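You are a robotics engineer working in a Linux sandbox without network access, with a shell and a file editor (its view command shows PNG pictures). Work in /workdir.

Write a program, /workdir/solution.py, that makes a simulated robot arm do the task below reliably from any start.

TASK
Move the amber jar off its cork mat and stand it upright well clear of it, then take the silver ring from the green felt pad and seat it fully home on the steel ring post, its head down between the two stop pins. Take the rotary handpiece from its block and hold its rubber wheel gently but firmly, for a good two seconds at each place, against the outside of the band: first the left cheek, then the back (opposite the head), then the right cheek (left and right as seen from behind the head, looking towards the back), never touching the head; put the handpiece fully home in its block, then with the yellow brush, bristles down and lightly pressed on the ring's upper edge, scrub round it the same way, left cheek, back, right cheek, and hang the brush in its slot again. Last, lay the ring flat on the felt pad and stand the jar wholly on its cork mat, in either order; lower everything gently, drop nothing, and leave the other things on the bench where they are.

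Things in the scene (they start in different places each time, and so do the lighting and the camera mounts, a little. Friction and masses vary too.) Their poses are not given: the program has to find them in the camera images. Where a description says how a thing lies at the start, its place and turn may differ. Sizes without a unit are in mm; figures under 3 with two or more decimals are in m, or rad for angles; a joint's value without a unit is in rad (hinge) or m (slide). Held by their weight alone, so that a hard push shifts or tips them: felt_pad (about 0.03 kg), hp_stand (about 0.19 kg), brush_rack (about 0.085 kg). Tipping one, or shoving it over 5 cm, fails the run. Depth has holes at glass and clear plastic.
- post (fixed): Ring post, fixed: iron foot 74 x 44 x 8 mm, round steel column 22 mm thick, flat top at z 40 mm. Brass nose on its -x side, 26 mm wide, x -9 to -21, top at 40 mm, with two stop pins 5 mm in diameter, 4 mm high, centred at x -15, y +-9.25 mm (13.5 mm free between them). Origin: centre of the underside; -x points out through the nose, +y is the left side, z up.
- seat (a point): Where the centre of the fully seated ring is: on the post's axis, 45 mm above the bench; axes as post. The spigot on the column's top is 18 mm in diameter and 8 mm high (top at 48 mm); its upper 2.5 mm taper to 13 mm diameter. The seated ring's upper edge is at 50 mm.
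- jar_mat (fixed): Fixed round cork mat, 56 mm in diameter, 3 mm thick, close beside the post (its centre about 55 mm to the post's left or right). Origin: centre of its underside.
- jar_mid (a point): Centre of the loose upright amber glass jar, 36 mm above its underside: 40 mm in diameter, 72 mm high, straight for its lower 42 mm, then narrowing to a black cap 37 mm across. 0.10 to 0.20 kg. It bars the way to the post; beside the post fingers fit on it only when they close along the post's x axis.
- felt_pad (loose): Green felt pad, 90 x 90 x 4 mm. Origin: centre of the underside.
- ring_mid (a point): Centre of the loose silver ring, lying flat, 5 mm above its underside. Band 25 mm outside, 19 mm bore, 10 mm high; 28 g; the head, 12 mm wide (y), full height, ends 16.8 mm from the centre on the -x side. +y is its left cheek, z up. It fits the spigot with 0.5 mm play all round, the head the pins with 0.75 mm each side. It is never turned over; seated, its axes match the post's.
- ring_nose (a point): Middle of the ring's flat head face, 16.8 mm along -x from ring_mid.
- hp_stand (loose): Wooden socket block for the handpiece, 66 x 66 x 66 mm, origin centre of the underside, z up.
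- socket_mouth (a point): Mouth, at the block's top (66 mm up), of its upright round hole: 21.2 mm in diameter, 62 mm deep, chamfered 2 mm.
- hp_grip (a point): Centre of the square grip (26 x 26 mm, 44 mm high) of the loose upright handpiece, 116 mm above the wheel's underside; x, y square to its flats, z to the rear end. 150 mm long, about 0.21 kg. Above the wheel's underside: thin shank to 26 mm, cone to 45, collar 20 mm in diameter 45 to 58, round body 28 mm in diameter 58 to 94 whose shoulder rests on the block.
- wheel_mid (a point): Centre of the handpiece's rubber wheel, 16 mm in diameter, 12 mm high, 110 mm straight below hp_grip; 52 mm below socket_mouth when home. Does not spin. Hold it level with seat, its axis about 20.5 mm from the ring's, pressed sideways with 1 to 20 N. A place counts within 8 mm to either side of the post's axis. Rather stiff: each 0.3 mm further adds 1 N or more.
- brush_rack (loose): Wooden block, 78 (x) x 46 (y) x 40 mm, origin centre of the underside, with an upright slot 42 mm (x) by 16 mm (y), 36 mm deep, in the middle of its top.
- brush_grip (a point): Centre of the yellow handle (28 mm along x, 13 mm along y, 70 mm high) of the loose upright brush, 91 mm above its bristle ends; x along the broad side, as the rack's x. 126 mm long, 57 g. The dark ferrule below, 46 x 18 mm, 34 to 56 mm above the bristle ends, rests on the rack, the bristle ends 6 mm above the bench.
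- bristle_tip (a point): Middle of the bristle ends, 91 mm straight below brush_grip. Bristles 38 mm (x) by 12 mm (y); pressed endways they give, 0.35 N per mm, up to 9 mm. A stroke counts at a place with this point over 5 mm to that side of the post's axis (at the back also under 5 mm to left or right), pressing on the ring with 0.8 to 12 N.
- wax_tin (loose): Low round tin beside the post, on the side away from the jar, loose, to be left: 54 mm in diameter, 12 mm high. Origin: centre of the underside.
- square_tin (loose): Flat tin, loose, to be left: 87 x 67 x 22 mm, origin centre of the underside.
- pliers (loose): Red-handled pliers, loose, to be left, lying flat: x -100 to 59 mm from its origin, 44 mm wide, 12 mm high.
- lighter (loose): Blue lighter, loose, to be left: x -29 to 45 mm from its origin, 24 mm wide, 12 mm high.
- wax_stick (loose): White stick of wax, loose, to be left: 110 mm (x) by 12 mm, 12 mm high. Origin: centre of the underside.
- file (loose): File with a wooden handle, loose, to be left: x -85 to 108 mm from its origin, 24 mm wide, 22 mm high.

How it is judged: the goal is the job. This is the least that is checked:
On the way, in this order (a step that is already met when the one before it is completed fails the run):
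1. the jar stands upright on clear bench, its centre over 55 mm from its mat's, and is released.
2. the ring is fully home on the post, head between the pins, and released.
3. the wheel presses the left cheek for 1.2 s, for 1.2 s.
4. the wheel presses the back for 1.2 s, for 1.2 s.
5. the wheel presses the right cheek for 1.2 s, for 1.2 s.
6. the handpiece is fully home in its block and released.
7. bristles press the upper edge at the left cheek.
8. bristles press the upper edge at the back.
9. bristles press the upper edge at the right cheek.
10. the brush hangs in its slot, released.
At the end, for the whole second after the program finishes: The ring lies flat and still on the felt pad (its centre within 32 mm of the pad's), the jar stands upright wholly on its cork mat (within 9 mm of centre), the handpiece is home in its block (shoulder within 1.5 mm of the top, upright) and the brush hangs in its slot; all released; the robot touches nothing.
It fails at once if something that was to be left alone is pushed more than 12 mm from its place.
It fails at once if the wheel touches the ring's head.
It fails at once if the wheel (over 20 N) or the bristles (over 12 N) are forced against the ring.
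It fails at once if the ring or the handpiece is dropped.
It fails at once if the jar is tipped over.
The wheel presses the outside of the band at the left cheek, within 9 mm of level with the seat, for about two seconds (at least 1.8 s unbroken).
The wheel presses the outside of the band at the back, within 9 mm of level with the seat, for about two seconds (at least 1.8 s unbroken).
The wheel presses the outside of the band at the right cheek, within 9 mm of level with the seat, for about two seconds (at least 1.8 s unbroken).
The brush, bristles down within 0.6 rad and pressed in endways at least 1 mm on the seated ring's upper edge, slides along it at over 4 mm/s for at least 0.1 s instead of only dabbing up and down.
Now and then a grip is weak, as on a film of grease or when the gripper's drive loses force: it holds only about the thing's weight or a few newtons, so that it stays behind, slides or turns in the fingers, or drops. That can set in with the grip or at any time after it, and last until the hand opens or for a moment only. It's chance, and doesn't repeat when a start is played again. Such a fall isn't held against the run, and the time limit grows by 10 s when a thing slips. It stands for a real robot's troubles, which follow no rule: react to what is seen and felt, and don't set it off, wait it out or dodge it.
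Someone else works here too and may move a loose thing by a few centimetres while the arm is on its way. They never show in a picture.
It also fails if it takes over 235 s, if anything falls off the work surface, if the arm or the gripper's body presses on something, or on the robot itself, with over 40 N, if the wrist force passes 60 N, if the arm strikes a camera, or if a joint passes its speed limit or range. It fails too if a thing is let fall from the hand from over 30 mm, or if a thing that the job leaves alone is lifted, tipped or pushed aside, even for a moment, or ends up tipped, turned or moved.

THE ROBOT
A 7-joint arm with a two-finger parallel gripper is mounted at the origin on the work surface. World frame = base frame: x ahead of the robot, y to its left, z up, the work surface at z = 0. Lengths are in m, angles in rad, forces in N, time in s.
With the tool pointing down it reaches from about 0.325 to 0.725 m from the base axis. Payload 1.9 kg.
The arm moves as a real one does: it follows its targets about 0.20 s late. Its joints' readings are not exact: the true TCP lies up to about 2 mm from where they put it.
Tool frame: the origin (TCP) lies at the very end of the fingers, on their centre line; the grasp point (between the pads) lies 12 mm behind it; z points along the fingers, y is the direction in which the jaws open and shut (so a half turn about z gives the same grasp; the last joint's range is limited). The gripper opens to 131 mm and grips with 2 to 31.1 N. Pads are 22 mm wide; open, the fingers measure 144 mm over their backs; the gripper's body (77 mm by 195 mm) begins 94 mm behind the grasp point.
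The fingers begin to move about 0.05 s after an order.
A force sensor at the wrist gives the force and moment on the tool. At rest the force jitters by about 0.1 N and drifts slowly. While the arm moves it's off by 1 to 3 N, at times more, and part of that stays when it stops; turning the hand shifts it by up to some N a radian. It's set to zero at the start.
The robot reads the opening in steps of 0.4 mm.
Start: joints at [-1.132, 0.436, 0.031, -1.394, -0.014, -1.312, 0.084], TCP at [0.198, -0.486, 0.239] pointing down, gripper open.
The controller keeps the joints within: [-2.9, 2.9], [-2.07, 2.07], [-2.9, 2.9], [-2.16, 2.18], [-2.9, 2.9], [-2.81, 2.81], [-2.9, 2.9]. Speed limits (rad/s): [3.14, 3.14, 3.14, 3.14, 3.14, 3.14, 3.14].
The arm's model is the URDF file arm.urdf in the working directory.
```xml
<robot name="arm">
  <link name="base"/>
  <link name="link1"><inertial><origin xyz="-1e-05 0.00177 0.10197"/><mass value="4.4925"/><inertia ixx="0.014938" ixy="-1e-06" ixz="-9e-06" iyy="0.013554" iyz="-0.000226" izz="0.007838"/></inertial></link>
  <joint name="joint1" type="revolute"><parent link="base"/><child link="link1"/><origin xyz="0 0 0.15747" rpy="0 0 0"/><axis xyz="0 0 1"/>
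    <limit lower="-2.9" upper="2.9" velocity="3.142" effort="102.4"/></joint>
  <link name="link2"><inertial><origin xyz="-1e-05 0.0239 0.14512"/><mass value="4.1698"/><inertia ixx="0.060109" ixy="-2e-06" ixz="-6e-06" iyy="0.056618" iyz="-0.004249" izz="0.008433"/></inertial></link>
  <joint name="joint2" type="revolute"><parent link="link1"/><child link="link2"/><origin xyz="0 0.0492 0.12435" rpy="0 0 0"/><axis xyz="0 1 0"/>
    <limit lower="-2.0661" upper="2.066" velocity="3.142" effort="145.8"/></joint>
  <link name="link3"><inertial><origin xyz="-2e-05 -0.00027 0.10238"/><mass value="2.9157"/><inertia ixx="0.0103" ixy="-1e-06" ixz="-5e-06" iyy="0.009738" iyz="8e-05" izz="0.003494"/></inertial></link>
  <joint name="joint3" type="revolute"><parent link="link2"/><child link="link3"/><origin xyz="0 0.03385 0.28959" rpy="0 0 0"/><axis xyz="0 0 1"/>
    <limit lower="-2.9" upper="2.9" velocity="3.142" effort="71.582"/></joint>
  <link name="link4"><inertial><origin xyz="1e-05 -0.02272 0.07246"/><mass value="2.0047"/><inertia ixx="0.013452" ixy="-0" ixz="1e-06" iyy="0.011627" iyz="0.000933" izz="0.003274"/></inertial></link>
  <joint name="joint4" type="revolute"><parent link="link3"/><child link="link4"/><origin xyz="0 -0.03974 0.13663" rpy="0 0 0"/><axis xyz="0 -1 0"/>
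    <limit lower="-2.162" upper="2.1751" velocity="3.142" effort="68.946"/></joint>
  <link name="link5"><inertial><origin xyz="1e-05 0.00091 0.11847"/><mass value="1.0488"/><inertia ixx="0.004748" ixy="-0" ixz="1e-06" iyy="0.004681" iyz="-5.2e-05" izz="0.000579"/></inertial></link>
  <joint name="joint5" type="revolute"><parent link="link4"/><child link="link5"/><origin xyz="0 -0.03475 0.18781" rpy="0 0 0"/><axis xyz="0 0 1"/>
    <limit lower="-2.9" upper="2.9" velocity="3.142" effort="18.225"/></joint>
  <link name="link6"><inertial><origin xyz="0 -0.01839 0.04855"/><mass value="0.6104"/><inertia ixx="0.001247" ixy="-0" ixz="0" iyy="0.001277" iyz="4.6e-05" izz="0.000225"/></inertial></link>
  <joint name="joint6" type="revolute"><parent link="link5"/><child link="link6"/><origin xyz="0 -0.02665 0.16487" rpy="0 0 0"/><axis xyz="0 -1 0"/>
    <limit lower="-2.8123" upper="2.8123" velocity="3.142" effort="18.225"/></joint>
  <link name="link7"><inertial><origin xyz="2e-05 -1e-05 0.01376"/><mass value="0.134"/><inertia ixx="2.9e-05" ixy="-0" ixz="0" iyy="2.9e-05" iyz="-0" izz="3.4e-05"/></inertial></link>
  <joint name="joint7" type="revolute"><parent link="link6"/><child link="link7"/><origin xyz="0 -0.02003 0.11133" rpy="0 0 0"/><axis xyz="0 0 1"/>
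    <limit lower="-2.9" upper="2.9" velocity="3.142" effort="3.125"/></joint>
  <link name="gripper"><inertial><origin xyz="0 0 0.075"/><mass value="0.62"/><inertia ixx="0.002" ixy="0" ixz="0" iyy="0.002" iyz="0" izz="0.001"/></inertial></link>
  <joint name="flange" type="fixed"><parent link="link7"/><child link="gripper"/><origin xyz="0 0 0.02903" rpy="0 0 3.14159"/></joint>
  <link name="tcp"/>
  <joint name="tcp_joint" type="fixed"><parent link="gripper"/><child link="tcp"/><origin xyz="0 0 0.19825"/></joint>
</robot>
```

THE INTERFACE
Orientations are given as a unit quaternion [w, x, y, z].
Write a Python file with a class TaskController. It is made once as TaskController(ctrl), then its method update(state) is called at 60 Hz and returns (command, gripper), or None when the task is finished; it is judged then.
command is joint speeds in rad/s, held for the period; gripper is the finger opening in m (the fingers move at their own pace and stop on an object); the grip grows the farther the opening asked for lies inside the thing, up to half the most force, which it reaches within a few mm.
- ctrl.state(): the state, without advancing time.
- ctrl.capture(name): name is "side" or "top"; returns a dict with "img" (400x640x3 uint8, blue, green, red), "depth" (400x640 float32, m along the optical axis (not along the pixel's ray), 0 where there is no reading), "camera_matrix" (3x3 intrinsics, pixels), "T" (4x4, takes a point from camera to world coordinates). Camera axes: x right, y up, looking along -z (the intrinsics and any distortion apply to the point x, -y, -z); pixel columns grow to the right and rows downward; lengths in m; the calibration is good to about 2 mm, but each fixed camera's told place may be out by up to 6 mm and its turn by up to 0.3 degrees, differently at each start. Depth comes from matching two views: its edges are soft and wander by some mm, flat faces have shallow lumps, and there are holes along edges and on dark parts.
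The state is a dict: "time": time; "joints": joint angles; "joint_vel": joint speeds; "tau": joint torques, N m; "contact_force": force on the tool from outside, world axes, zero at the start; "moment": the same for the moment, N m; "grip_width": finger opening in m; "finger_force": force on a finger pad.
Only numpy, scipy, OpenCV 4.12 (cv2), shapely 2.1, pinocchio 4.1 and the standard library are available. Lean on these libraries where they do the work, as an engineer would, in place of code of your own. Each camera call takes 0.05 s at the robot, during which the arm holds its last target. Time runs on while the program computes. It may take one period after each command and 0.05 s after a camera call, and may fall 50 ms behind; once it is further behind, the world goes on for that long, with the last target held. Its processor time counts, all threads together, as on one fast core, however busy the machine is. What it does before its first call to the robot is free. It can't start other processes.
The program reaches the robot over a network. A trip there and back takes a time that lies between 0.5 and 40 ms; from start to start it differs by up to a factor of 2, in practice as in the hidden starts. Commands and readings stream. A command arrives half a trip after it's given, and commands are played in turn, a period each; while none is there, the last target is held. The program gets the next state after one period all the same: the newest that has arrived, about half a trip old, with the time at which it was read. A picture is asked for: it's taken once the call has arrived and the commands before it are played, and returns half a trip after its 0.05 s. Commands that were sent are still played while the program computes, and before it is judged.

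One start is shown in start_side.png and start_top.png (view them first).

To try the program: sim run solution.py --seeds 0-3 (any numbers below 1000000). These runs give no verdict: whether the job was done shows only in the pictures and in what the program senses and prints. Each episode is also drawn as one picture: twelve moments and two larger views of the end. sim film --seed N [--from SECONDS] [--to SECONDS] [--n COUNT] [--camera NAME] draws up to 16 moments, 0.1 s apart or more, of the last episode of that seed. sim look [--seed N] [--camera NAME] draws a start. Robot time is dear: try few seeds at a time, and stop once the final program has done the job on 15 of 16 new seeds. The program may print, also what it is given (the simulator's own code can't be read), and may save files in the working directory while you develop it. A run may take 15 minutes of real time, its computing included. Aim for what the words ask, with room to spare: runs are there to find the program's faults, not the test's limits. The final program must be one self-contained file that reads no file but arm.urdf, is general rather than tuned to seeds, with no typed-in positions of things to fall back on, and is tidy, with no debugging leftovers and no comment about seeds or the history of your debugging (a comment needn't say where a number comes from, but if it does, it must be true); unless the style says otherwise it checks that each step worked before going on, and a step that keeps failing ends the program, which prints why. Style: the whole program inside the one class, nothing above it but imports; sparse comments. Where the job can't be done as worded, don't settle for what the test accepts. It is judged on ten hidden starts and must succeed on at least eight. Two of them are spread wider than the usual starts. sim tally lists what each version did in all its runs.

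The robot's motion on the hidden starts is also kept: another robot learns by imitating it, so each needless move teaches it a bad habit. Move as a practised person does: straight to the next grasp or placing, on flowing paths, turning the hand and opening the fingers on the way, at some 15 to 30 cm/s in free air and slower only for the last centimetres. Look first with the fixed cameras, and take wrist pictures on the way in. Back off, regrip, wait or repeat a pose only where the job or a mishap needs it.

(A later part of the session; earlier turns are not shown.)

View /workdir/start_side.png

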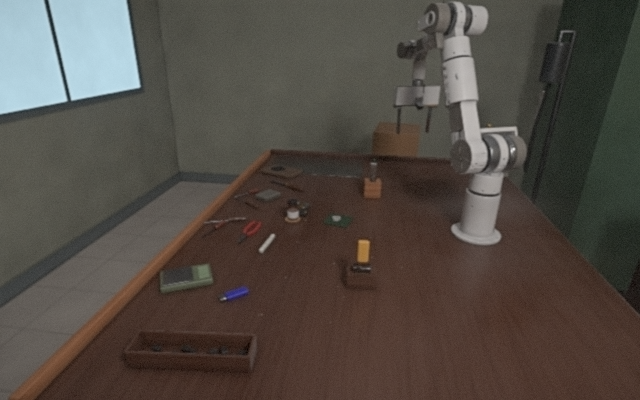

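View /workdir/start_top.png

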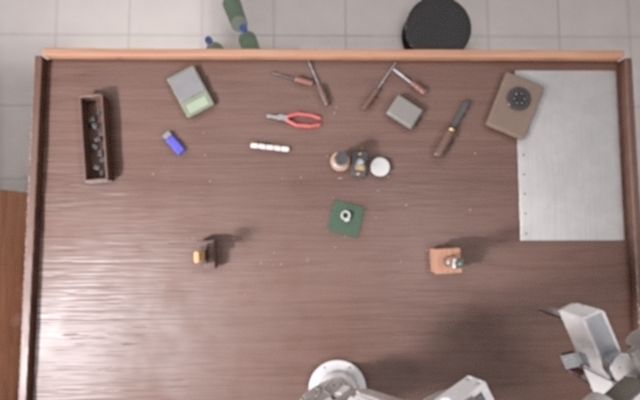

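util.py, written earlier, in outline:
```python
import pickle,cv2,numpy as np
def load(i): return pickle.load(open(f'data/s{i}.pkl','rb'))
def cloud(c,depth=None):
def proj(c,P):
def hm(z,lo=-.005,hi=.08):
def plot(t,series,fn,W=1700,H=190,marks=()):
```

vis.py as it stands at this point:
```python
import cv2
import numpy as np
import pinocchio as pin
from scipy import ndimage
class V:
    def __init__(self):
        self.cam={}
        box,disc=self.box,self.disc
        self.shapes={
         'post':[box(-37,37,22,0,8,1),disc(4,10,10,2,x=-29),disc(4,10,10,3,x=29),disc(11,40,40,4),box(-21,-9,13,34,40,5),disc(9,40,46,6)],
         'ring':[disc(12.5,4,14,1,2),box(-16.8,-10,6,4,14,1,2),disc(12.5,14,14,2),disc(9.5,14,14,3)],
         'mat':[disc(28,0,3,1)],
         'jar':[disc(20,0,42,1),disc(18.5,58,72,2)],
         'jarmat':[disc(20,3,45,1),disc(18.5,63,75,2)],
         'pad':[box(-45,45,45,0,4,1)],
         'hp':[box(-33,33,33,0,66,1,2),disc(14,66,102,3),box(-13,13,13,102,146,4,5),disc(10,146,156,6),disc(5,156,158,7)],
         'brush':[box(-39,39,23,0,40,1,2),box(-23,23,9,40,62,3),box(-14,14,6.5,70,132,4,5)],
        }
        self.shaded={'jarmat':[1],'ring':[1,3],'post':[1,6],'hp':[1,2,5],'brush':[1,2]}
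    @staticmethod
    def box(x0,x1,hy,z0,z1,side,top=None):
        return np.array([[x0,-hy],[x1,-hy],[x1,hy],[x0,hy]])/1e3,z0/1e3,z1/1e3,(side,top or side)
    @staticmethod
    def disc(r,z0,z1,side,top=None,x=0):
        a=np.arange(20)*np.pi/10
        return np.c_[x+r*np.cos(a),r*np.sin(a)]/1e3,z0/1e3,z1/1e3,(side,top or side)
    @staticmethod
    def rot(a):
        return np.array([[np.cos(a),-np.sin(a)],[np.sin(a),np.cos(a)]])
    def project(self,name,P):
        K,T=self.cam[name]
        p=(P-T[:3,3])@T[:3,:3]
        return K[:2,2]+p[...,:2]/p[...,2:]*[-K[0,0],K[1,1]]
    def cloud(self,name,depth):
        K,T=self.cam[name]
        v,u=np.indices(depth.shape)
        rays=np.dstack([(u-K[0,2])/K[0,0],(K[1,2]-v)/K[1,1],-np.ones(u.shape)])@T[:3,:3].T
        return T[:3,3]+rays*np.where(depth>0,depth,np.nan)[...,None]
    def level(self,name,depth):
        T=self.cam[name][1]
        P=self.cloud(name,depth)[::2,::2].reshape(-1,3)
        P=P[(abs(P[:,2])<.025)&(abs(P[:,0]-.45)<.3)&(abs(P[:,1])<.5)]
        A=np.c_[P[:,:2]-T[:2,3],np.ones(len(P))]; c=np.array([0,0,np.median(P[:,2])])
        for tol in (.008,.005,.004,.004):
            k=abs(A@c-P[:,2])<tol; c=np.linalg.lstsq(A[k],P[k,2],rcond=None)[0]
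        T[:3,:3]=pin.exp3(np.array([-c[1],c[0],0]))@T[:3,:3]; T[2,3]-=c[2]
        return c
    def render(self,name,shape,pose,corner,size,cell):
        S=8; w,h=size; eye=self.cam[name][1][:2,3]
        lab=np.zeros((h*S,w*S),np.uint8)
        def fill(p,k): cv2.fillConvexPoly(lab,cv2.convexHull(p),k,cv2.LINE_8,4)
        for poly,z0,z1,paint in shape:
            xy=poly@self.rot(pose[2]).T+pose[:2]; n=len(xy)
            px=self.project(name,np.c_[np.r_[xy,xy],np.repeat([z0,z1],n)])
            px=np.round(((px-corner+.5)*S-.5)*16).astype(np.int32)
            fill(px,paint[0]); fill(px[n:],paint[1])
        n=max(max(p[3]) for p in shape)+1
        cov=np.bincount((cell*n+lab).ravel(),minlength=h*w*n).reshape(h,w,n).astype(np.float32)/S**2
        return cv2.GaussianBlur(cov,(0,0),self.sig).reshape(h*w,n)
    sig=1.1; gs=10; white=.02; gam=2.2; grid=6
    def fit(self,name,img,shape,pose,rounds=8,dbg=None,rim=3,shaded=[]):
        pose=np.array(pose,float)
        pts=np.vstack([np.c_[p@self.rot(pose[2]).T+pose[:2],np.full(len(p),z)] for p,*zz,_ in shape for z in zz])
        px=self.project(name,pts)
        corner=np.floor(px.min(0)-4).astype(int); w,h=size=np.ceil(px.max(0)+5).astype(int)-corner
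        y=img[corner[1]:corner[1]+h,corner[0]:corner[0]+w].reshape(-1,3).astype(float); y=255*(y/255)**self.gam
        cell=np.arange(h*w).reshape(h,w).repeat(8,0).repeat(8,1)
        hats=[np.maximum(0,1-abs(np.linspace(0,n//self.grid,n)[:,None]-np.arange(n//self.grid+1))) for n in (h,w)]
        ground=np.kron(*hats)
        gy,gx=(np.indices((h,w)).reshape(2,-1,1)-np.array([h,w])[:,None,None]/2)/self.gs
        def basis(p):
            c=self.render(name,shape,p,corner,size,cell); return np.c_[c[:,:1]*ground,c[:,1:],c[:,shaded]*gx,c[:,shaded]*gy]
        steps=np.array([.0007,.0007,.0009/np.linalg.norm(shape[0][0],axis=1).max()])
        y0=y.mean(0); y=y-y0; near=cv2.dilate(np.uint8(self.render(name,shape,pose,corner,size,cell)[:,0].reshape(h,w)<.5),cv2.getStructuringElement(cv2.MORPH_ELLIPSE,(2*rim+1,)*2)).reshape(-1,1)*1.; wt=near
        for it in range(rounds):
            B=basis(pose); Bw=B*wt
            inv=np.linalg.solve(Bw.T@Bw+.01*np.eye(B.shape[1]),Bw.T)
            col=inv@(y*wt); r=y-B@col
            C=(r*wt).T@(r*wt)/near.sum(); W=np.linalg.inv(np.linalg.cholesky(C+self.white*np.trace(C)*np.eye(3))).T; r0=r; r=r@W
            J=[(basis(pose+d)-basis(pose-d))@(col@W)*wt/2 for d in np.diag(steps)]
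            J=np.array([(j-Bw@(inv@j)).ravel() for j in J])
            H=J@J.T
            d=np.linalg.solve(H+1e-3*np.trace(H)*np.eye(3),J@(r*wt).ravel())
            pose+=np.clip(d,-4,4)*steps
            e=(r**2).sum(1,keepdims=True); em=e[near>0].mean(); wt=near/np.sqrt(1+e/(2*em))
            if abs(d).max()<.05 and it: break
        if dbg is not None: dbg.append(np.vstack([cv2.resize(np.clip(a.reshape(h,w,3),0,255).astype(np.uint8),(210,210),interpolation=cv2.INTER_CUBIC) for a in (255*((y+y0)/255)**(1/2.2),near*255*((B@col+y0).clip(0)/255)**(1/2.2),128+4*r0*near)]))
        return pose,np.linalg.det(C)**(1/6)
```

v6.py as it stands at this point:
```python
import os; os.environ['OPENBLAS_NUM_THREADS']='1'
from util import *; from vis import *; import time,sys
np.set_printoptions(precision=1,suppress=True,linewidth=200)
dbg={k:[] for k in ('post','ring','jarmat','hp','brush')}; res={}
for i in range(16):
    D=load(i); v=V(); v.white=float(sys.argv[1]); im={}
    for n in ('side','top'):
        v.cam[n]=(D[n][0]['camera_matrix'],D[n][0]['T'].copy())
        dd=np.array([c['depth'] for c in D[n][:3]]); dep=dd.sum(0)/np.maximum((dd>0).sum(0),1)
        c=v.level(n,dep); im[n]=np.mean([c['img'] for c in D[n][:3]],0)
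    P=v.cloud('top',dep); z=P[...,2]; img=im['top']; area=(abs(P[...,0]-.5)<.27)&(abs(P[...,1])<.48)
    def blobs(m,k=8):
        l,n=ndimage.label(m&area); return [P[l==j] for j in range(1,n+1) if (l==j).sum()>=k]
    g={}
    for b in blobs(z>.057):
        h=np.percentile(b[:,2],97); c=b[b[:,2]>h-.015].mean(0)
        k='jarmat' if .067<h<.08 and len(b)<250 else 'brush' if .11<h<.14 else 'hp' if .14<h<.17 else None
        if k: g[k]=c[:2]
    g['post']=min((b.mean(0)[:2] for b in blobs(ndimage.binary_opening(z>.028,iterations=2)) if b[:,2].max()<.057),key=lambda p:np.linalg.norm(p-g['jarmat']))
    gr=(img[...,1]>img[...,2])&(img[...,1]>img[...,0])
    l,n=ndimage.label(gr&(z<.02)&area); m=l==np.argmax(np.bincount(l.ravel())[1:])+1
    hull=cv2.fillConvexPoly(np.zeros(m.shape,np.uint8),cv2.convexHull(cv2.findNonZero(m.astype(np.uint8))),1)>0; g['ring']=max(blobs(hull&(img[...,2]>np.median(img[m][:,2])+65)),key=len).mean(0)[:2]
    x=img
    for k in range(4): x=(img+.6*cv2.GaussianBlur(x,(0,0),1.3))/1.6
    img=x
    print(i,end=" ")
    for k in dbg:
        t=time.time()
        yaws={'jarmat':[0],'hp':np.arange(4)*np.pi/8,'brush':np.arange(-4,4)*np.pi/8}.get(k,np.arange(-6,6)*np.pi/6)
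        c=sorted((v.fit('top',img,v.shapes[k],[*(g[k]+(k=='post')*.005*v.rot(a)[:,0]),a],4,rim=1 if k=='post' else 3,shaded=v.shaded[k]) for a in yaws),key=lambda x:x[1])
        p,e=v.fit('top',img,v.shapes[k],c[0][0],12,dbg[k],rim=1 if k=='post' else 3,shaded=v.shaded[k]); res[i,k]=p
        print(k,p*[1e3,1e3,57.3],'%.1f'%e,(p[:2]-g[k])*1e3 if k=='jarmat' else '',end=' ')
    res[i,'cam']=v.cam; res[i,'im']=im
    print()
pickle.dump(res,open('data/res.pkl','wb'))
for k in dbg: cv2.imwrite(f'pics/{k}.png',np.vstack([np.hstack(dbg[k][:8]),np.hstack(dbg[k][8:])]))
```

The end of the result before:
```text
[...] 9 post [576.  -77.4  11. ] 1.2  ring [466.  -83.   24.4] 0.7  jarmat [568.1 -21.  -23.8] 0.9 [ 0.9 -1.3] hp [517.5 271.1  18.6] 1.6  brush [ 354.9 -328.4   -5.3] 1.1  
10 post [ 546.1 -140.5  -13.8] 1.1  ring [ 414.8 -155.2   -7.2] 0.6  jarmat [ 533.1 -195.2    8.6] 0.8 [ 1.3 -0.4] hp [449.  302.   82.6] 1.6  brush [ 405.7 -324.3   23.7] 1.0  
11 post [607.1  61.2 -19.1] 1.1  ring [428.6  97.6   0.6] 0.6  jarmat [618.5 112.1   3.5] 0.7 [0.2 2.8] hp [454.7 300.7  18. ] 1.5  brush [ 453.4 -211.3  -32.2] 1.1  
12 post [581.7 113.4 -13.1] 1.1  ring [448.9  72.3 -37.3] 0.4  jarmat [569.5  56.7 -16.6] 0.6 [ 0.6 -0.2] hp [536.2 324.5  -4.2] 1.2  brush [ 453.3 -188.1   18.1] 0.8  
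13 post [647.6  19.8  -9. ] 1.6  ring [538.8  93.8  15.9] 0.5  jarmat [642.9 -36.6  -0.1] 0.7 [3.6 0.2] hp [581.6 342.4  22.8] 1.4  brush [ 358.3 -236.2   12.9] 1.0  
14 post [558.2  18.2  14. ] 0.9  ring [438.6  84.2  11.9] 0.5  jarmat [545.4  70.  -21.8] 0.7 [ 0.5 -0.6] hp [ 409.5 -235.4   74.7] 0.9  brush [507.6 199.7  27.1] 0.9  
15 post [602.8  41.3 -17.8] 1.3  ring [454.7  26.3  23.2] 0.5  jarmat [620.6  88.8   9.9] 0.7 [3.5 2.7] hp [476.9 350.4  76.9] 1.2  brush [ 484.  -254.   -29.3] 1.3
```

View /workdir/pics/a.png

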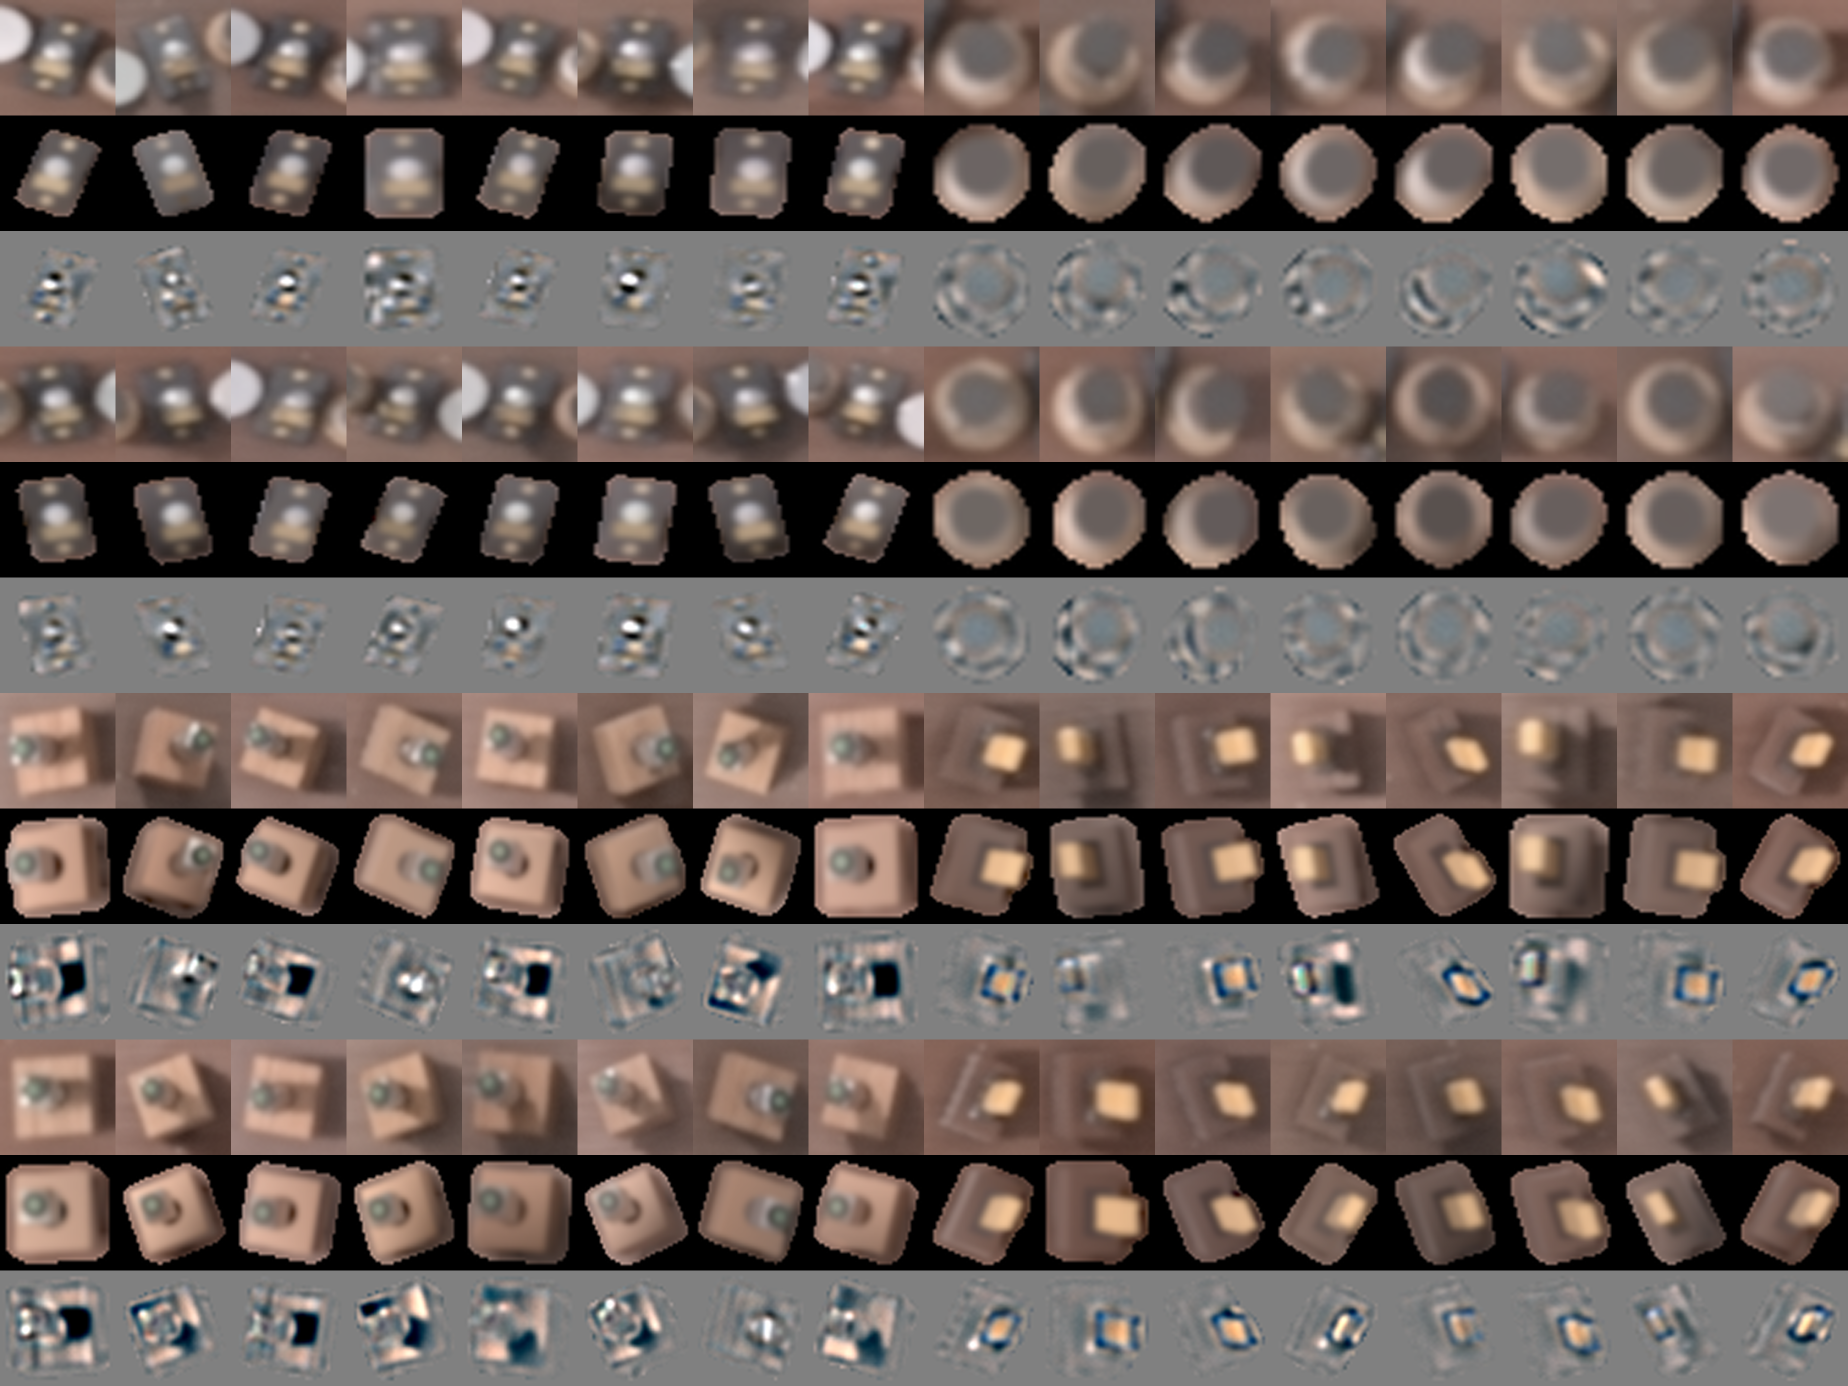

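```bash
cd /workdir; python3 - <<'E'
s=open('vis.py').read()
s=s.replace("return np.c_[c[:,:1]*ground,c[:,1:],c[:,shaded]*gx,c[:,shaded]*gy]","return np.hstack([c]+[c[:,k,None]*ground*.3 for k in [0]+shaded])")
s=s.replace("white=.02","white=.05")
s=s.replace("*1.; wt=near","*1.; sc=np.sqrt(60/(cv2.GaussianBlur((y+y0).mean(1).reshape(h,w),(0,0),1.5).reshape(-1,1)+5))**self.lw; wt=near*sc").replace("e=(r**2).sum(1,keepdims=True)","e=((r*sc)**2).sum(1,keepdims=True)").replace("wt=near/","wt=near*sc/").replace("gs=10;","gs=10; lw=2;")
open('vis.py','w').write(s)
s=open('v6.py').read()
s=s.replace("res[i,'im']=im","res[i,'im']=im; res[i,'img']=img").replace("v.white=float(sys.argv[1]);","")
open('v6.py','w').write(s)
E
python3 v6.py
cat > v9.py <<'E'
import os,sys; os.environ['OPENBLAS_NUM_THREADS']='1'
from util import *; from vis import *
cv2.setNumThreads(0); np.set_printoptions(precision=1,suppress=True,linewidth=200)
res=pickle.load(open('data/res.pkl','rb')); v=V(); box,disc=v.box,v.disc
M={'ring':(lambda ro,ri,hx,hy,sig:[disc(ro,4,14,1,2),box(-hx,-10,hy,4,14,1,2),disc(ro,14,14,2),disc(ri,14,14,3)],[12.5,9.5,16.8,6,11],[.4,.4,.4,.4,.7],[]),
'jarmat':(lambda r,z0,r2,z1,sig:[disc(r2,3,z1,1),disc(r,z0,75,2)],[18.5,63,20,45,11],[.5,3,.5,4,.7],[1]),
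'brush':(lambda hx,hy,z0,z1,hx2,hy2,sig:[box(-39,39,23,0,40,1,2),box(-23,23,9,40,62,3),box(-hx2,hx2,hy2,z0,z1,4),box(-hx,hx,hy,z1,z1,5)],[14,6.5,66,132,14,6.5,11],[.5,.5,3,2,.5,.5,.7],[1,2,3]),
'post':(lambda sx,sr,sz,n0,n1,ny,r,sig:[box(-37,37,22,0,8,1),disc(sr,sz,sz,2,x=-sx),disc(sr,sz,sz,3,x=sx),disc(11,40,40,4),box(-n0,-n1,ny,34,40,5),disc(r,40,46,6)],[29,4,10,21,9,13,9,11],[.5,.5,2,.5,.5,.5,.5,.7],[1,6])}
k=sys.argv[1]; f,x,st,sh=M[k]; x=np.array(x,float); ps=[res[i,k] for i in range(16)]
def ev(x):
    v.sig=x[-1]/10; o=[]
    for i in range(16): v.cam=res[i,'cam']; o.append(v.fit('top',res[i,'img'],f(*x),ps[i],4,rim=1 if k=='post' else 3,shaded=sh))
    return np.mean([np.log(a[1]) for a in o]),[a[0] for a in o]
b,p=ev(x); print(k,b)
for it in range(4):
    for j in range(len(x)):
        for s in (1,-1):
            y=x.copy(); y[j]+=s*st[j]; c,q=ev(y)
            if c<b: b,x,p=c,y,q; break
    ps=p; b,p=ev(x); print(k,round(b,3),x)
print((np.array(p)*[1e3,1e3,57.3]).T)
E
for k in ring jarmat brush post; do python3 v9.py $k > o_$k & done; wait; cat o_*; rm o_*
```

```text
0 post [588.4  60.1 -19.4] 1.1  ring [495.4 -87.2  -4.2] 0.5  jarmat [568.5   8.  -28.2] 0.9 [1.6 1.9] hp [466.5 365.3   7.5] 0.8  brush [ 385.9 -267.3  -19.4] 1.0  
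1 post [596.1  18.   17. ] 0.8  ring [427.9 -97.9  51.6] 0.5  jarmat [612.9 -40.7 -15.1] 1.0 [0.4 0.3] hp [ 531.3 -253.7   72. ] 0.8  brush [494.4 271.6   6. ] 0.9  
2 post [616.1 -17.7 -16.4] 1.1  ring [506.   -9.8 -25.5] 0.7  jarmat [596.5 -73.8 -50.8] 1.0 [1.  1.1] hp [582.1 365.3  71.4] 0.7  brush [ 511.9 -270.5    9.8] 0.9  
3 post [520.6  10.2   2.6] 1.1  ring [429.7 104.   21.5] 0.5  jarmat [526.9 -50.  -29.4] 0.9 [ 2.2 -0.3] hp [ 398.7 -231.8   68.2] 0.7  brush [476.7 268.7   9.3] 1.3  
4 post [654.2 -74.3 -16.5] 1.1  ring [ 489.5 -108.7    3.2] 0.5  jarmat [ 642.8 -130.4   24.7] 0.9 [ 3.9 -0.5] hp [568.5 240.6  83. ] 0.8  brush [ 347.5 -333.7   28.9] 1.0  
5 post [612.3  36.6  -8.4] 1.2  ring [460.7  41.6  18.8] 0.5  jarmat [616.8  91.9  77.9] 1.0 [ 3.5 -0.3] hp [ 443.4 -271.2   16.7] 0.6  brush [560.8 254.5  -1.7] 1.1  
6 post [537.8 -79.   -4.2] 0.8  ring [436.6  76.1  27.7] 0.5  jarmat [550.5 -24.   -2.3] 0.8 [ 1.5 -0.1] hp [384.1 260.4  74.4] 0.7  brush [ 404.9 -293.    -7.3] 0.9  
7 post [526.6  81.5  -9.9] 1.2  ring [470.  -88.4 -52.1] 0.5  jarmat [518.6  21.6 -12.9] 1.0 [ 2.  -0.5] hp [451.7 251.2   5.9] 0.7  brush [ 444.2 -318.7  -29. ] 0.9  
8 post [571.4  45.3  12.2] 1.2  ring [441.5 -51.5 -37. ] 0.6  jarmat [563.2  98.8  45.7] 1.0 [1.1 2.1] hp [515.3 262.4   4.6] 0.9  brush [ 458.8 -199.2  -21.7] 1.0  
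9 post [576.5 -77.3  10.9] 1.3  ring [466.2 -82.   28.2] 0.6  jarmat [567.3 -20.9  14.8] 1.1 [ 0.2 -1.2] hp [517.9 271.9  18.4] 0.6  brush [ 354.9 -328.6   -6.3] 1.0  
10 post [ 546.5 -140.6  -14. ] 1.0  ring [ 414.7 -155.1   -9.3] 0.6  jarmat [ 533.4 -193.8  -38.1] 0.9 [1.5 0.9] hp [448.8 303.2  81.8] 0.7  brush [ 405.3 -324.4   22.7] 0.9  
11 post [607.7  61.4 -19.1] 0.9  ring [428.7  97.2   0.8] 0.6  jarmat [619.4 112.6  -5.9] 1.0 [1.1 3.3] hp [455.1 301.3  16.7] 0.7  brush [ 453.  -213.2  -27.9] 0.9  
12 post [582.1 113.3 -13.1] 1.0  ring [449.   72.3 -37.5] 0.5  jarmat [569.4  56.6  39. ] 0.9 [ 0.4 -0.3] hp [537.9 325.6  -6.2] 0.7  brush [ 453.3 -188.5   18.1] 0.9  
13 post [648.1  20.   -8.9] 1.2  ring [538.5  93.8  15.9] 0.4  jarmat [642.5 -36.4 -45.3] 0.9 [3.2 0.4] hp [582.8 344.6  20.3] 0.6  brush [ 358.2 -236.5   12.3] 0.9  
14 post [558.7  18.3  14.4] 1.0  ring [438.7  84.6  12.9] 0.5  jarmat [545.7  69.8  -5. ] 0.9 [ 0.8 -0.9] hp [ 409.7 -236.    75.6] 0.7  brush [507.7 199.8  26.9] 0.8  
15 post [603.2  41.4 -18.1] 1.1  ring [454.8  26.5  23.2] 0.4  jarmat [623.7  90.3 -37.5] 0.9 [6.5 4.2] hp [476.8 350.5 -12.2] 0.7  brush [ 484.6 -255.5  -25.3] 1.1  
brush -0.17534349853915132
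brush -0.31 [ 13.5   6.   69.  130.   13.5   6.   11.7]
brush -0.447 [ 13.    6.   72.  128.   13.    5.5  12.4]
brush -0.524 [ 12.5   5.5  72.  126.   12.5   5.   13.1]
brush -0.564 [ 12.5   5.5  72.  128.   12.    4.5  13.8]
[[ 385.9  494.4  512.   476.7  347.4  560.6  405.   444.4  459.1  354.8  405.3  453.1  453.2  358.   507.7  484.2]
 [-268.1  272.4 -270.9  269.4 -334.3  255.1 -292.9 -319.4 -200.2 -327.9 -324.2 -215.4 -189.7 -237.2  200.5 -257.3]
 [ -21.2    6.8    9.6    9.6   26.3   -3.1   -5.4  -26.6  -22.2    0.8   21.   -24.6   16.9   12.4   27.7  -21.5]]
jarmat -0.06596074398955024
jarmat -0.164 [18.  66.  20.5 49.  11.7]
jarmat -0.234 [17.5 69.  20.5 49.  12.4]
jarmat -0.288 [17.  72.  20.5 45.  13.1]
jarmat -0.332 [16.5 75.  20.  49.  13.8]
[[ 566.6  615.1  597.3  527.7  642.7  618.4  549.4  517.9  563.   566.3  534.4  618.8  570.8  643.   547.4  621.9]
 [   9.   -39.8  -72.2  -48.5 -129.4   92.7  -22.5   23.   100.   -18.5 -192.9  113.6   56.6  -34.4   69.7   89.7]
 [ -43.2   -8.1  -60.8  -64.7    9.7   12.1   11.5  -14.9   35.5  -12.   -20.8  -29.1   13.8  -75.5   12.6  -61.8]]
post 0.04869094851297176
post 0.005 [28.5  3.5 10.  21.   9.  12.5  8.5 11.7]
post -0.031 [28.5  4.  10.  21.   9.  12.   9.  12.4]
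post -0.062 [28.5  4.  10.  21.   9.5 11.5  9.  13.1]
post -0.076 [28.5  4.  10.  21.   9.5 11.   9.  13.8]
[[ 588.7  596.2  616.3  521.   654.6  612.4  538.2  527.1  571.9  576.6  546.9  608.   582.3  648.3  559.   603.4]
 [  60.2   18.1  -17.8    9.9  -74.4   36.5  -79.    81.3   45.3  -77.5 -140.6   61.2  113.2   19.8   18.3   41.4]
 [ -19.8   17.2  -16.7    2.8  -16.7   -8.1   -4.4  -10.4   12.    11.4  -13.9  -18.9  -13.1   -8.5   14.7  -18.2]]
ring -0.5594779693698028
ring -0.627 [12.5  9.1 16.4  5.6 11.7]
ring -0.646 [12.1  8.7 16.   5.6 11.7]
ring -0.651 [12.1  9.1 16.   5.2 11.7]
ring -0.654 [12.1  9.1 15.6  5.2 12.4]
[[ 494.8  428.1  505.5  429.5  488.8  460.6  436.2  469.7  441.1  465.9  414.8  428.4  449.3  538.3  437.9  454.7]
 [ -86.7  -98.    -9.   104.2 -107.8   41.7   76.4  -88.   -50.6  -81.7 -153.7   96.9   72.9   93.5   84.8   26.3]
 [  -2.4   50.6  -21.8   21.5    4.9   17.9   27.8  -51.9  -36.4   30.5   -4.5   -0.4  -32.1   13.9   14.1   21.4]]
```

```bash
cd /workdir; cat > v10.py <<'E'
from util import *; from vis import *
import pinocchio as pin
np.set_printoptions(precision=1,suppress=True,linewidth=200)
res=pickle.load(open('data/res.pkl','rb')); v=V(); v.cam=res[0,'cam']
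L,pics=pickle.load(open('data/dyn.pkl','rb')); D=load(0)
m=pin.buildModelFromUrdf('arm.urdf');dd=m.createData(); out=[]
for st,top,side in pics[:3]+[(D['st'],D['top'][5],D['side'][5])]:
    pin.framesForwardKinematics(m,dd,st['joints']);M=dd.oMf[m.getFrameId('tcp')]
    P=v.cloud('top',top['depth']); Q=(P-M.translation)@M.rotation
    k=(abs(Q[...,0])<.012)&(abs(abs(Q[...,1])-.07)<.012)&(abs(Q[...,2]+.17)<.04); print(k.sum(),np.median(Q[k][:,2]))
    X,Y=np.meshgrid(np.linspace(.08,-.08,481),np.linspace(-.12,.12,721),indexing='ij')
    px=v.project('top',np.dstack([X,Y,X*0-.185])@M.rotation.T+M.translation).astype(np.float32)
    a=cv2.remap(top['img'],px,None,cv2.INTER_CUBIC); a[::60,::4]=0; a[::4,::60]=0
    u,w=v.project('side',M.translation+[0,0,.12]).astype(int)
    out.append(np.hstack([a,cv2.resize(side['img'][w-50:w+50,u-45:u+45],(400,481),interpolation=cv2.INTER_CUBIC)]))
cv2.imwrite('pics/a.png',cv2.resize(np.vstack([np.hstack(out[:2]),np.hstack(out[2:])]),None,fx=.85,fy=.85))
E
python3 v10.py
```

View /workdir/pics/a.png

```text
165 -0.19607788403411705
178 -0.19788126008727658
121 -0.19734707205028304
171 -0.19693282383038996
```

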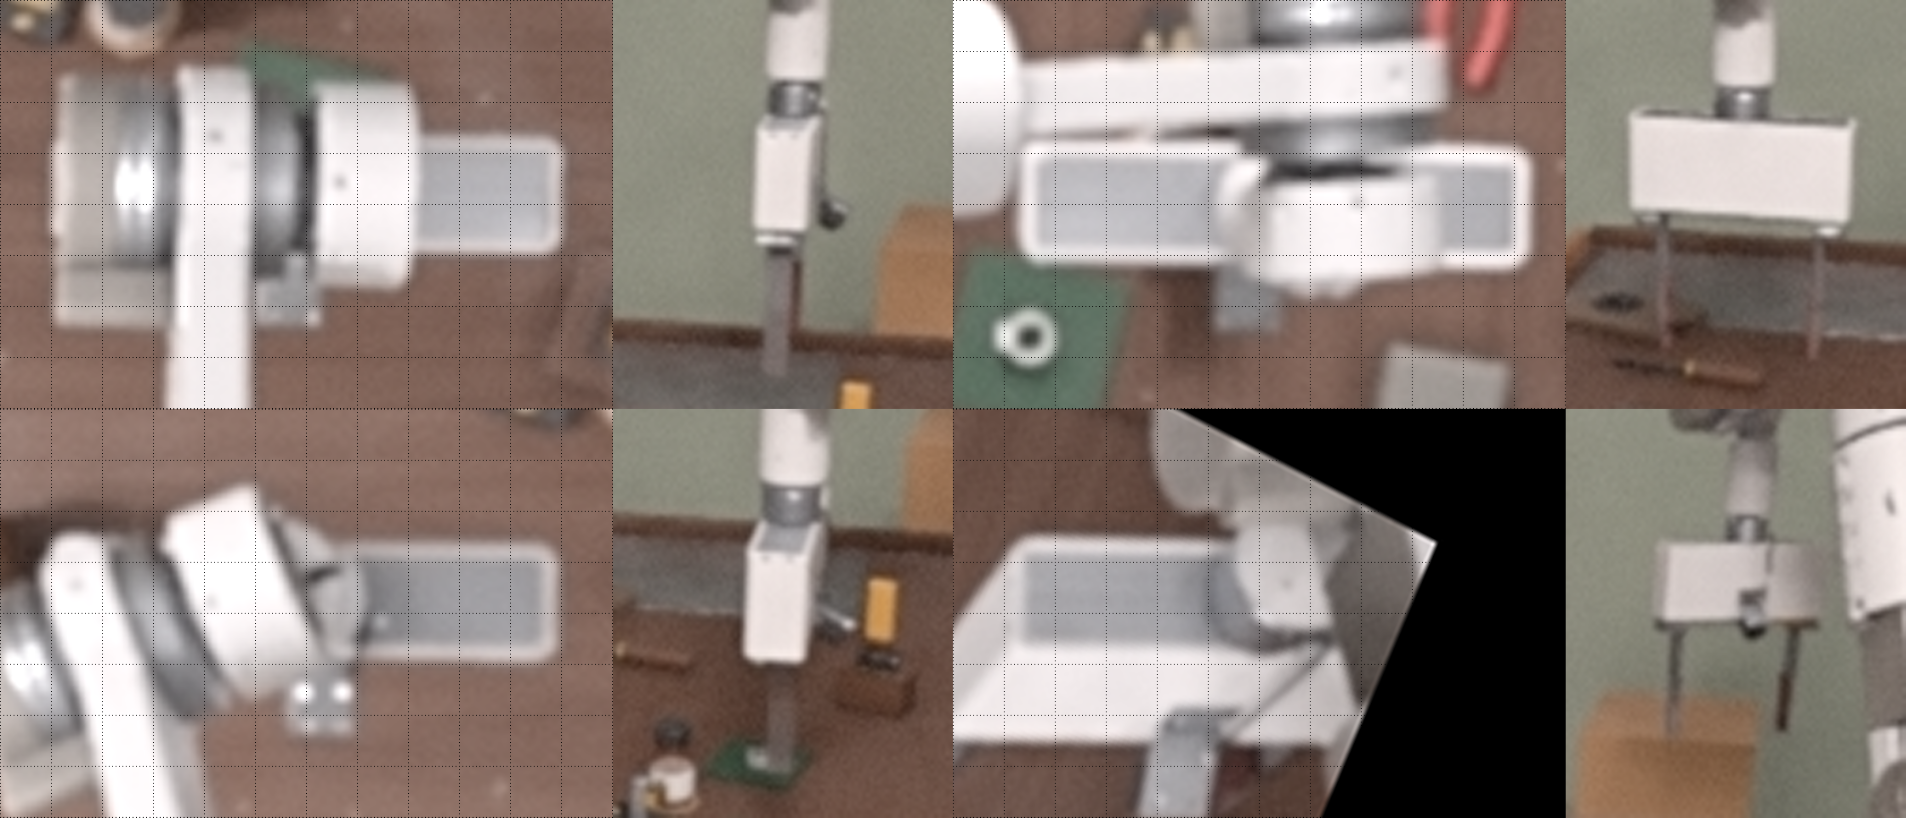

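```bash
cd /workdir; python3 - <<'E'
s=open('vis.py').read()
s=s.replace("shaded=[])","shaded=[],ok=None,nd=3)").replace("*1.; sc=","*1.\n        if ok is not None: near=near*ok[corner[1]:corner[1]+h,corner[0]:corner[0]+w].reshape(-1,1)\n        sc=")
s=s.replace("np.ceil(px.max(0)+5).astype(int)-corner","np.minimum(np.ceil(px.max(0)+5).astype(int),(640,400))-corner").replace("np.diag(steps)]","np.diag(steps)[:nd]]").replace("np.trace(H)*np.eye(3)","np.trace(H)*np.eye(nd)").replace("pose+=np.clip(d,-4,4)*steps","pose[:nd]+=np.clip(d,-4,4)*steps[:nd]")
open('vis.py','w').write(s)
E
cat > v10.py <<'E'
import os; os.environ['OPENBLAS_NUM_THREADS']='1'
from util import *; from vis import *
import pinocchio as pin,time
np.set_printoptions(precision=1,suppress=True,linewidth=200)
res=pickle.load(open('data/res.pkl','rb')); v=V(); v.sig=1.25; v.grid=12
L,pics=pickle.load(open('data/dyn.pkl','rb'))
m=pin.buildModelFromUrdf('arm.urdf');dd=m.createData(); out=[]
S=[(0,p[0],p[1]) for p in pics]+[(i,load(i)['st'],load(i)['top'][k]) for i,k in ((0,0),(0,5),(1,0),(2,0),(3,0),(4,0),(5,0),(6,0),(7,0),(8,0),(9,0),(10,0))]
for i,st,top in S:
    v.cam=res[i,'cam']
    pin.framesForwardKinematics(m,dd,st['joints']);M=dd.oMf[m.getFrameId('tcp')]; c=M.act(np.array([0,0,-.198]))
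    P=v.cloud('top',top['depth']); Q=(P-M.translation)@M.rotation
    bad=(Q[...,2]<-.22)|((abs(Q[...,1])<.035)&(Q[...,2]<-.1)); ok=~ndimage.binary_dilation(bad,iterations=4)
    z=c[2]*1e3; sh=[v.box(-22.5,22.5,97.5,z-85,z,1,2),v.box(-18,18,92.5,z,z,3)]
    p0=np.r_[c[:2],np.arctan2(M.rotation[1,0],M.rotation[0,0])]; t=time.time()
    p,e=v.fit('top',top['img'],sh,p0,6,None,ok=ok,nd=2);p,e=v.fit('top',top['img'],sh,p,6,out,ok=ok,nd=2); print(i,(p-p0)*1e3,e,time.time()-t)
cv2.imwrite('pics/a.png',np.vstack([np.hstack(out[:8]),np.hstack(out[8:])]))
E
python3 v10.py
```

View /workdir/pics/a.png

```text
0 [3.6 0.7 0. ] 0.9017839463442672 0.13520169258117676
0 [4.5 1.2 0. ] 1.4334322100445624 0.08452177047729492
0 [ 4.2 -0.6  0. ] 0.9279770391914711 0.07518577575683594
0 [ 4.2 -0.1  0. ] 0.983885818002795 0.06687617301940918
0 [ 0.1 -3.5  0. ] 1.2637466411747464 0.5283806324005127
0 [ 0.1 -3.3  0. ] 1.3265373023996396 0.5125651359558105
1 [-1.1  4.2  0. ] 1.7052085044786152 0.5622873306274414
2 [-1.1 -4.4  0. ] 1.1987268886556868 0.6723878383636475
3 [-2.3 -5.9  0. ] 1.338792711183573 0.5553953647613525
4 [-6.2 -0.2  0. ] 1.3551282563518559 0.4410858154296875
5 [-5.9 -6.7  0. ] 1.4940980467265774 0.6183795928955078
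6 [-2.   3.1  0. ] 1.6390699333396659 0.48324084281921387
7 [-6.8 -6.4  0. ] 1.3966461445748477 0.2985038757324219
8 [-4.8 -8.1  0. ] 1.4493143349570676 0.5843367576599121
9 [ 1.6 -2.4  0. ] 1.3457674147776073 0.5933427810668945
10 [-3.1 -7.   0. ] 1.284540279538324 0.593529462814331
```

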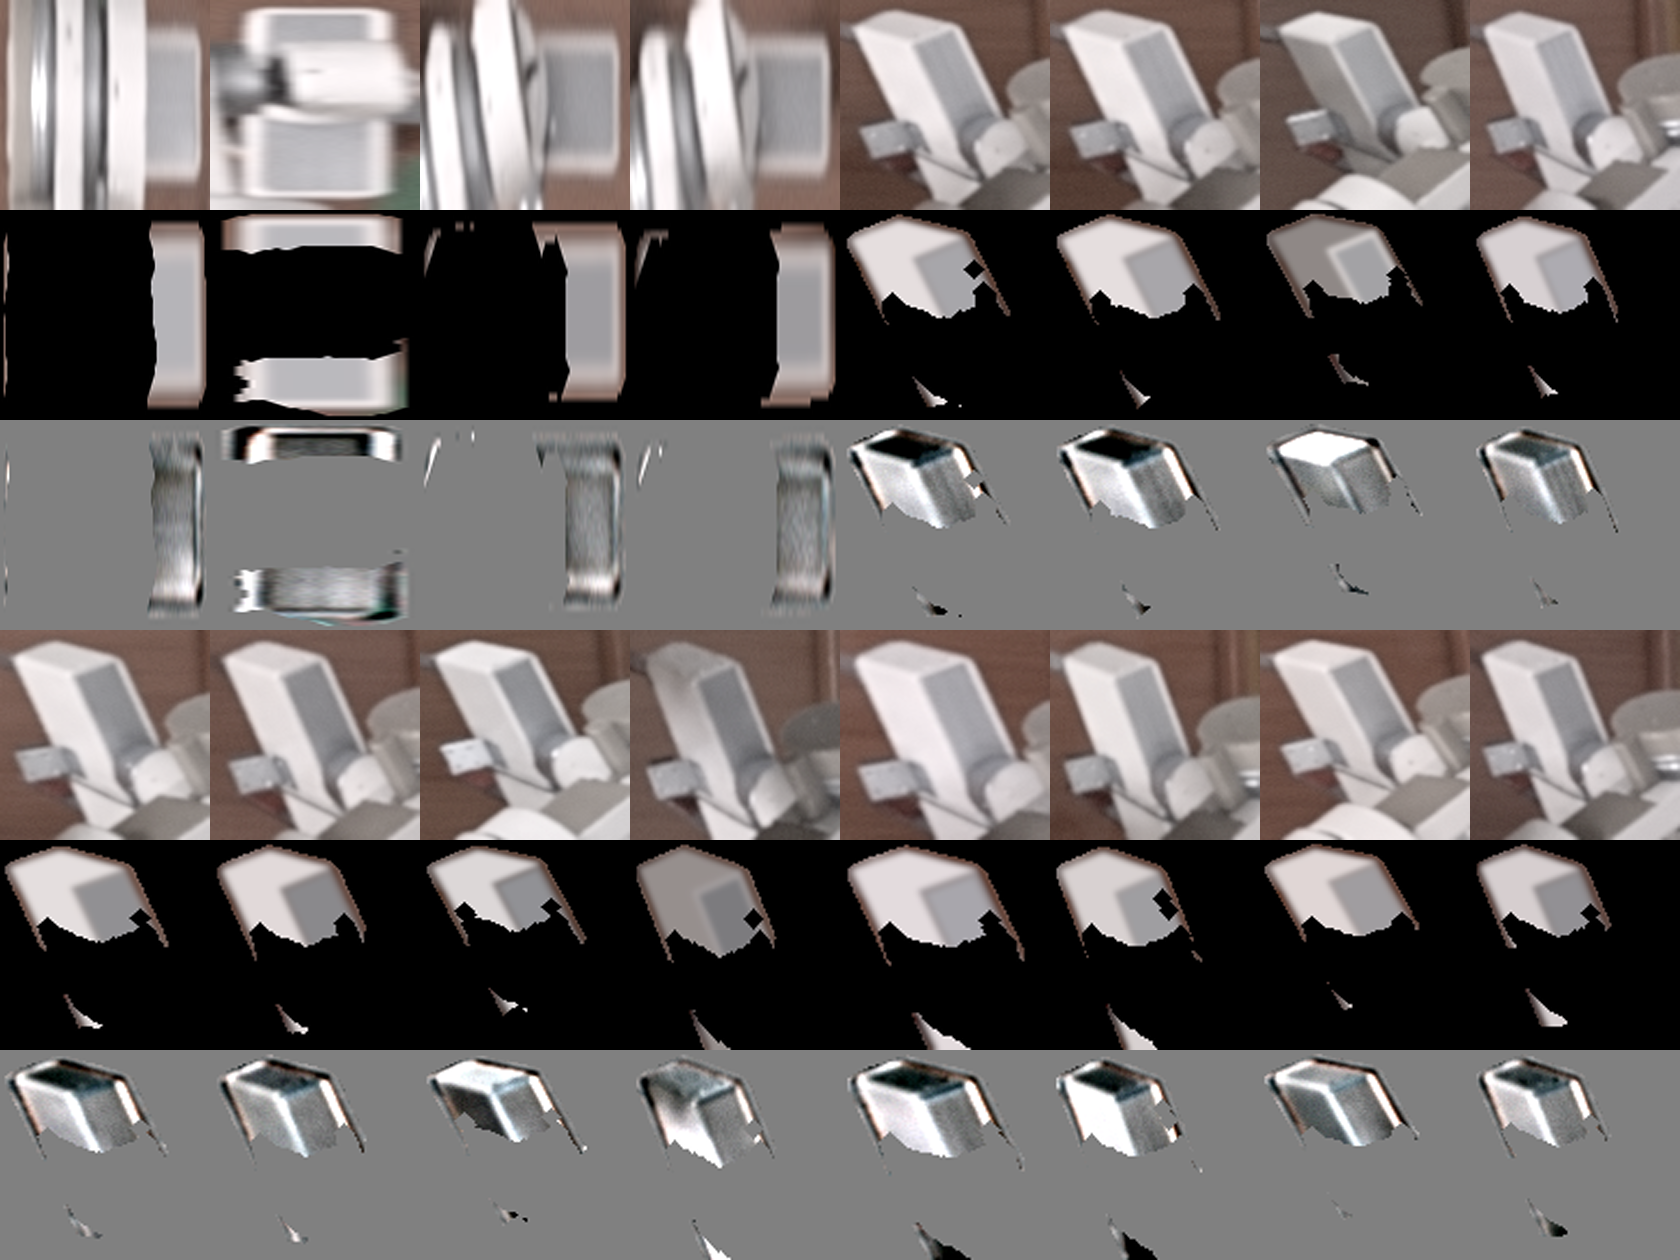

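```bash
cd /workdir; sed -i 's/sh=\[v.box(-22.5,22.5,97.5,z-85,z,1,2),v.box(-18,18,92.5,z,z,3)\]/a,b,a2,b2=map(float,sys.argv[1:]); sh=[v.box(-a,a,b,z,z,1),v.box(-a2,a2,b2,z,z,2)]/; s/nd=2/nd=2,rim=0,shaded=[2]/g; s/,time$/,time,sys/; s/print(i,(p-p0)\*1e3,e,time.time()-t)/print(i,(p-p0)[:2]*1e3,"%.2f"%e,end=" ")/' v10.py; for a in "22.5 97.5 18 92.5" "22.5 97.5 17.5 91.5" "22 97 18 93" "22 97 17 92" "23 98 19 93.5" "22 96 18 92"; do echo $a; python3 v10.py $a; echo; done
```

```text
22.5 97.5 18 92.5
0 [3.6 0.2] 0.56 0 [4.4 0.9] 0.90 0 [ 4.4 -1. ] 0.63 0 [ 4.4 -0.3] 0.61 0 [5.  2.9] 0.64 0 [5.1 3.1] 0.65 1 [-0.1  5.8] 0.59 2 [4.  2.3] 0.66 3 [ 2.4 -0.2] 0.75 4 [-1.7  6. ] 0.73 5 [-1.4  0.1] 0.73 6 [0.9 6.2] 0.78 7 [-1.5  0.1] 0.77 8 [ 0.8 -1.4] 0.75 9 [5.7 3.6] 0.67 10 [ 1.9 -0.8] 0.72 
22.5 97.5 17.5 91.5
0 [3.5 0.1] 0.58 0 [4.5 0.9] 0.94 0 [ 4.4 -1.2] 0.66 0 [ 4.3 -0.7] 0.63 0 [5.6 3.1] 0.66 0 [5.7 3.3] 0.68 1 [0.5 6.1] 0.63 2 [4.6 2.5] 0.70 3 [3. 0.] 0.78 4 [-1.1  6.2] 0.75 5 [-0.8  0.4] 0.77 6 [1.4 6.3] 0.81 7 [-0.8  0.3] 0.79 8 [ 1.4 -1.3] 0.78 9 [6.3 3.7] 0.69 10 [ 2.5 -0.7] 0.75 
22 97 18 93
0 [3.6 0.2] 0.53 0 [4.3 1. ] 0.83 0 [ 4.4 -0.8] 0.57 0 [ 4.4 -0. ] 0.56 0 [4.6 2.7] 0.56 0 [4.7 2.8] 0.58 1 [-0.8  5.5] 0.57 2 [3.6 2.1] 0.60 3 [ 1.9 -0.5] 0.67 4 [-2.2  5.7] 0.68 5 [-1.9 -0.1] 0.67 6 [0.6 6. ] 0.72 7 [-1.8 -0.1] 0.66 8 [ 0.5 -1.7] 0.65 9 [5.3 3.4] 0.60 10 [ 1.4 -1.2] 0.65 
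22 97 17 92
0 [3.6 0.1] 0.57 0 [4.5 0.6] 0.86 0 [ 4.3 -0.9] 0.62 0 [4.5 0. ] 0.61 0 [5.  2.7] 0.58 0 [5.  2.8] 0.59 1 [-0.4  5.6] 0.59 2 [3.9 2.2] 0.62 3 [ 2.  -0.6] 0.72 4 [-2.   5.9] 0.71 5 [-1.8 -0.1] 0.68 6 [0.9 6.1] 0.74 7 [-1.4 -0.1] 0.71 8 [ 0.7 -1.7] 0.67 9 [5.5 3.3] 0.65 10 [ 1.7 -1.2] 0.68 
23 98 19 93.5
0 [3.6 0.6] 0.59 0 [4.3 1. ] 0.96 0 [ 4.1 -0.1] 0.74 0 [4.2 0.2] 0.68 0 [4.7 3. ] 0.71 0 [4.6 3.2] 0.70 1 [-0.7  5.6] 0.65 2 [3.4 2.4] 0.72 3 [ 1.9 -0.1] 0.83 4 [-1.9  5.5] 0.82 5 [-1.6  0.3] 0.84 6 [0.3 5.9] 0.84 7 [-2.   0.2] 0.84 8 [ 0.5 -1.5] 0.79 9 [5.4 3.8] 0.71 10 [ 1.4 -0.9] 0.77 
22 96 18 92
0 [ 3.6 -0.9] 0.54 0 [4.5 0.7] 0.83 0 [ 4.4 -1.8] 0.58 0 [ 4.4 -1. ] 0.57 0 [5.5 3.1] 0.56 0 [5.6 3.2] 0.58 1 [0.2 6. ] 0.57 2 [4.5 2.4] 0.60 3 [ 2.8 -0.1] 0.68 4 [-1.3  6.1] 0.68 5 [-1.   0.2] 0.67 6 [1.5 6.3] 0.72 7 [-0.9  0.3] 0.66 8 [ 1.4 -1.4] 0.65 9 [6.3 3.8] 0.61 10 [ 2.3 -0.9] 0.64
```

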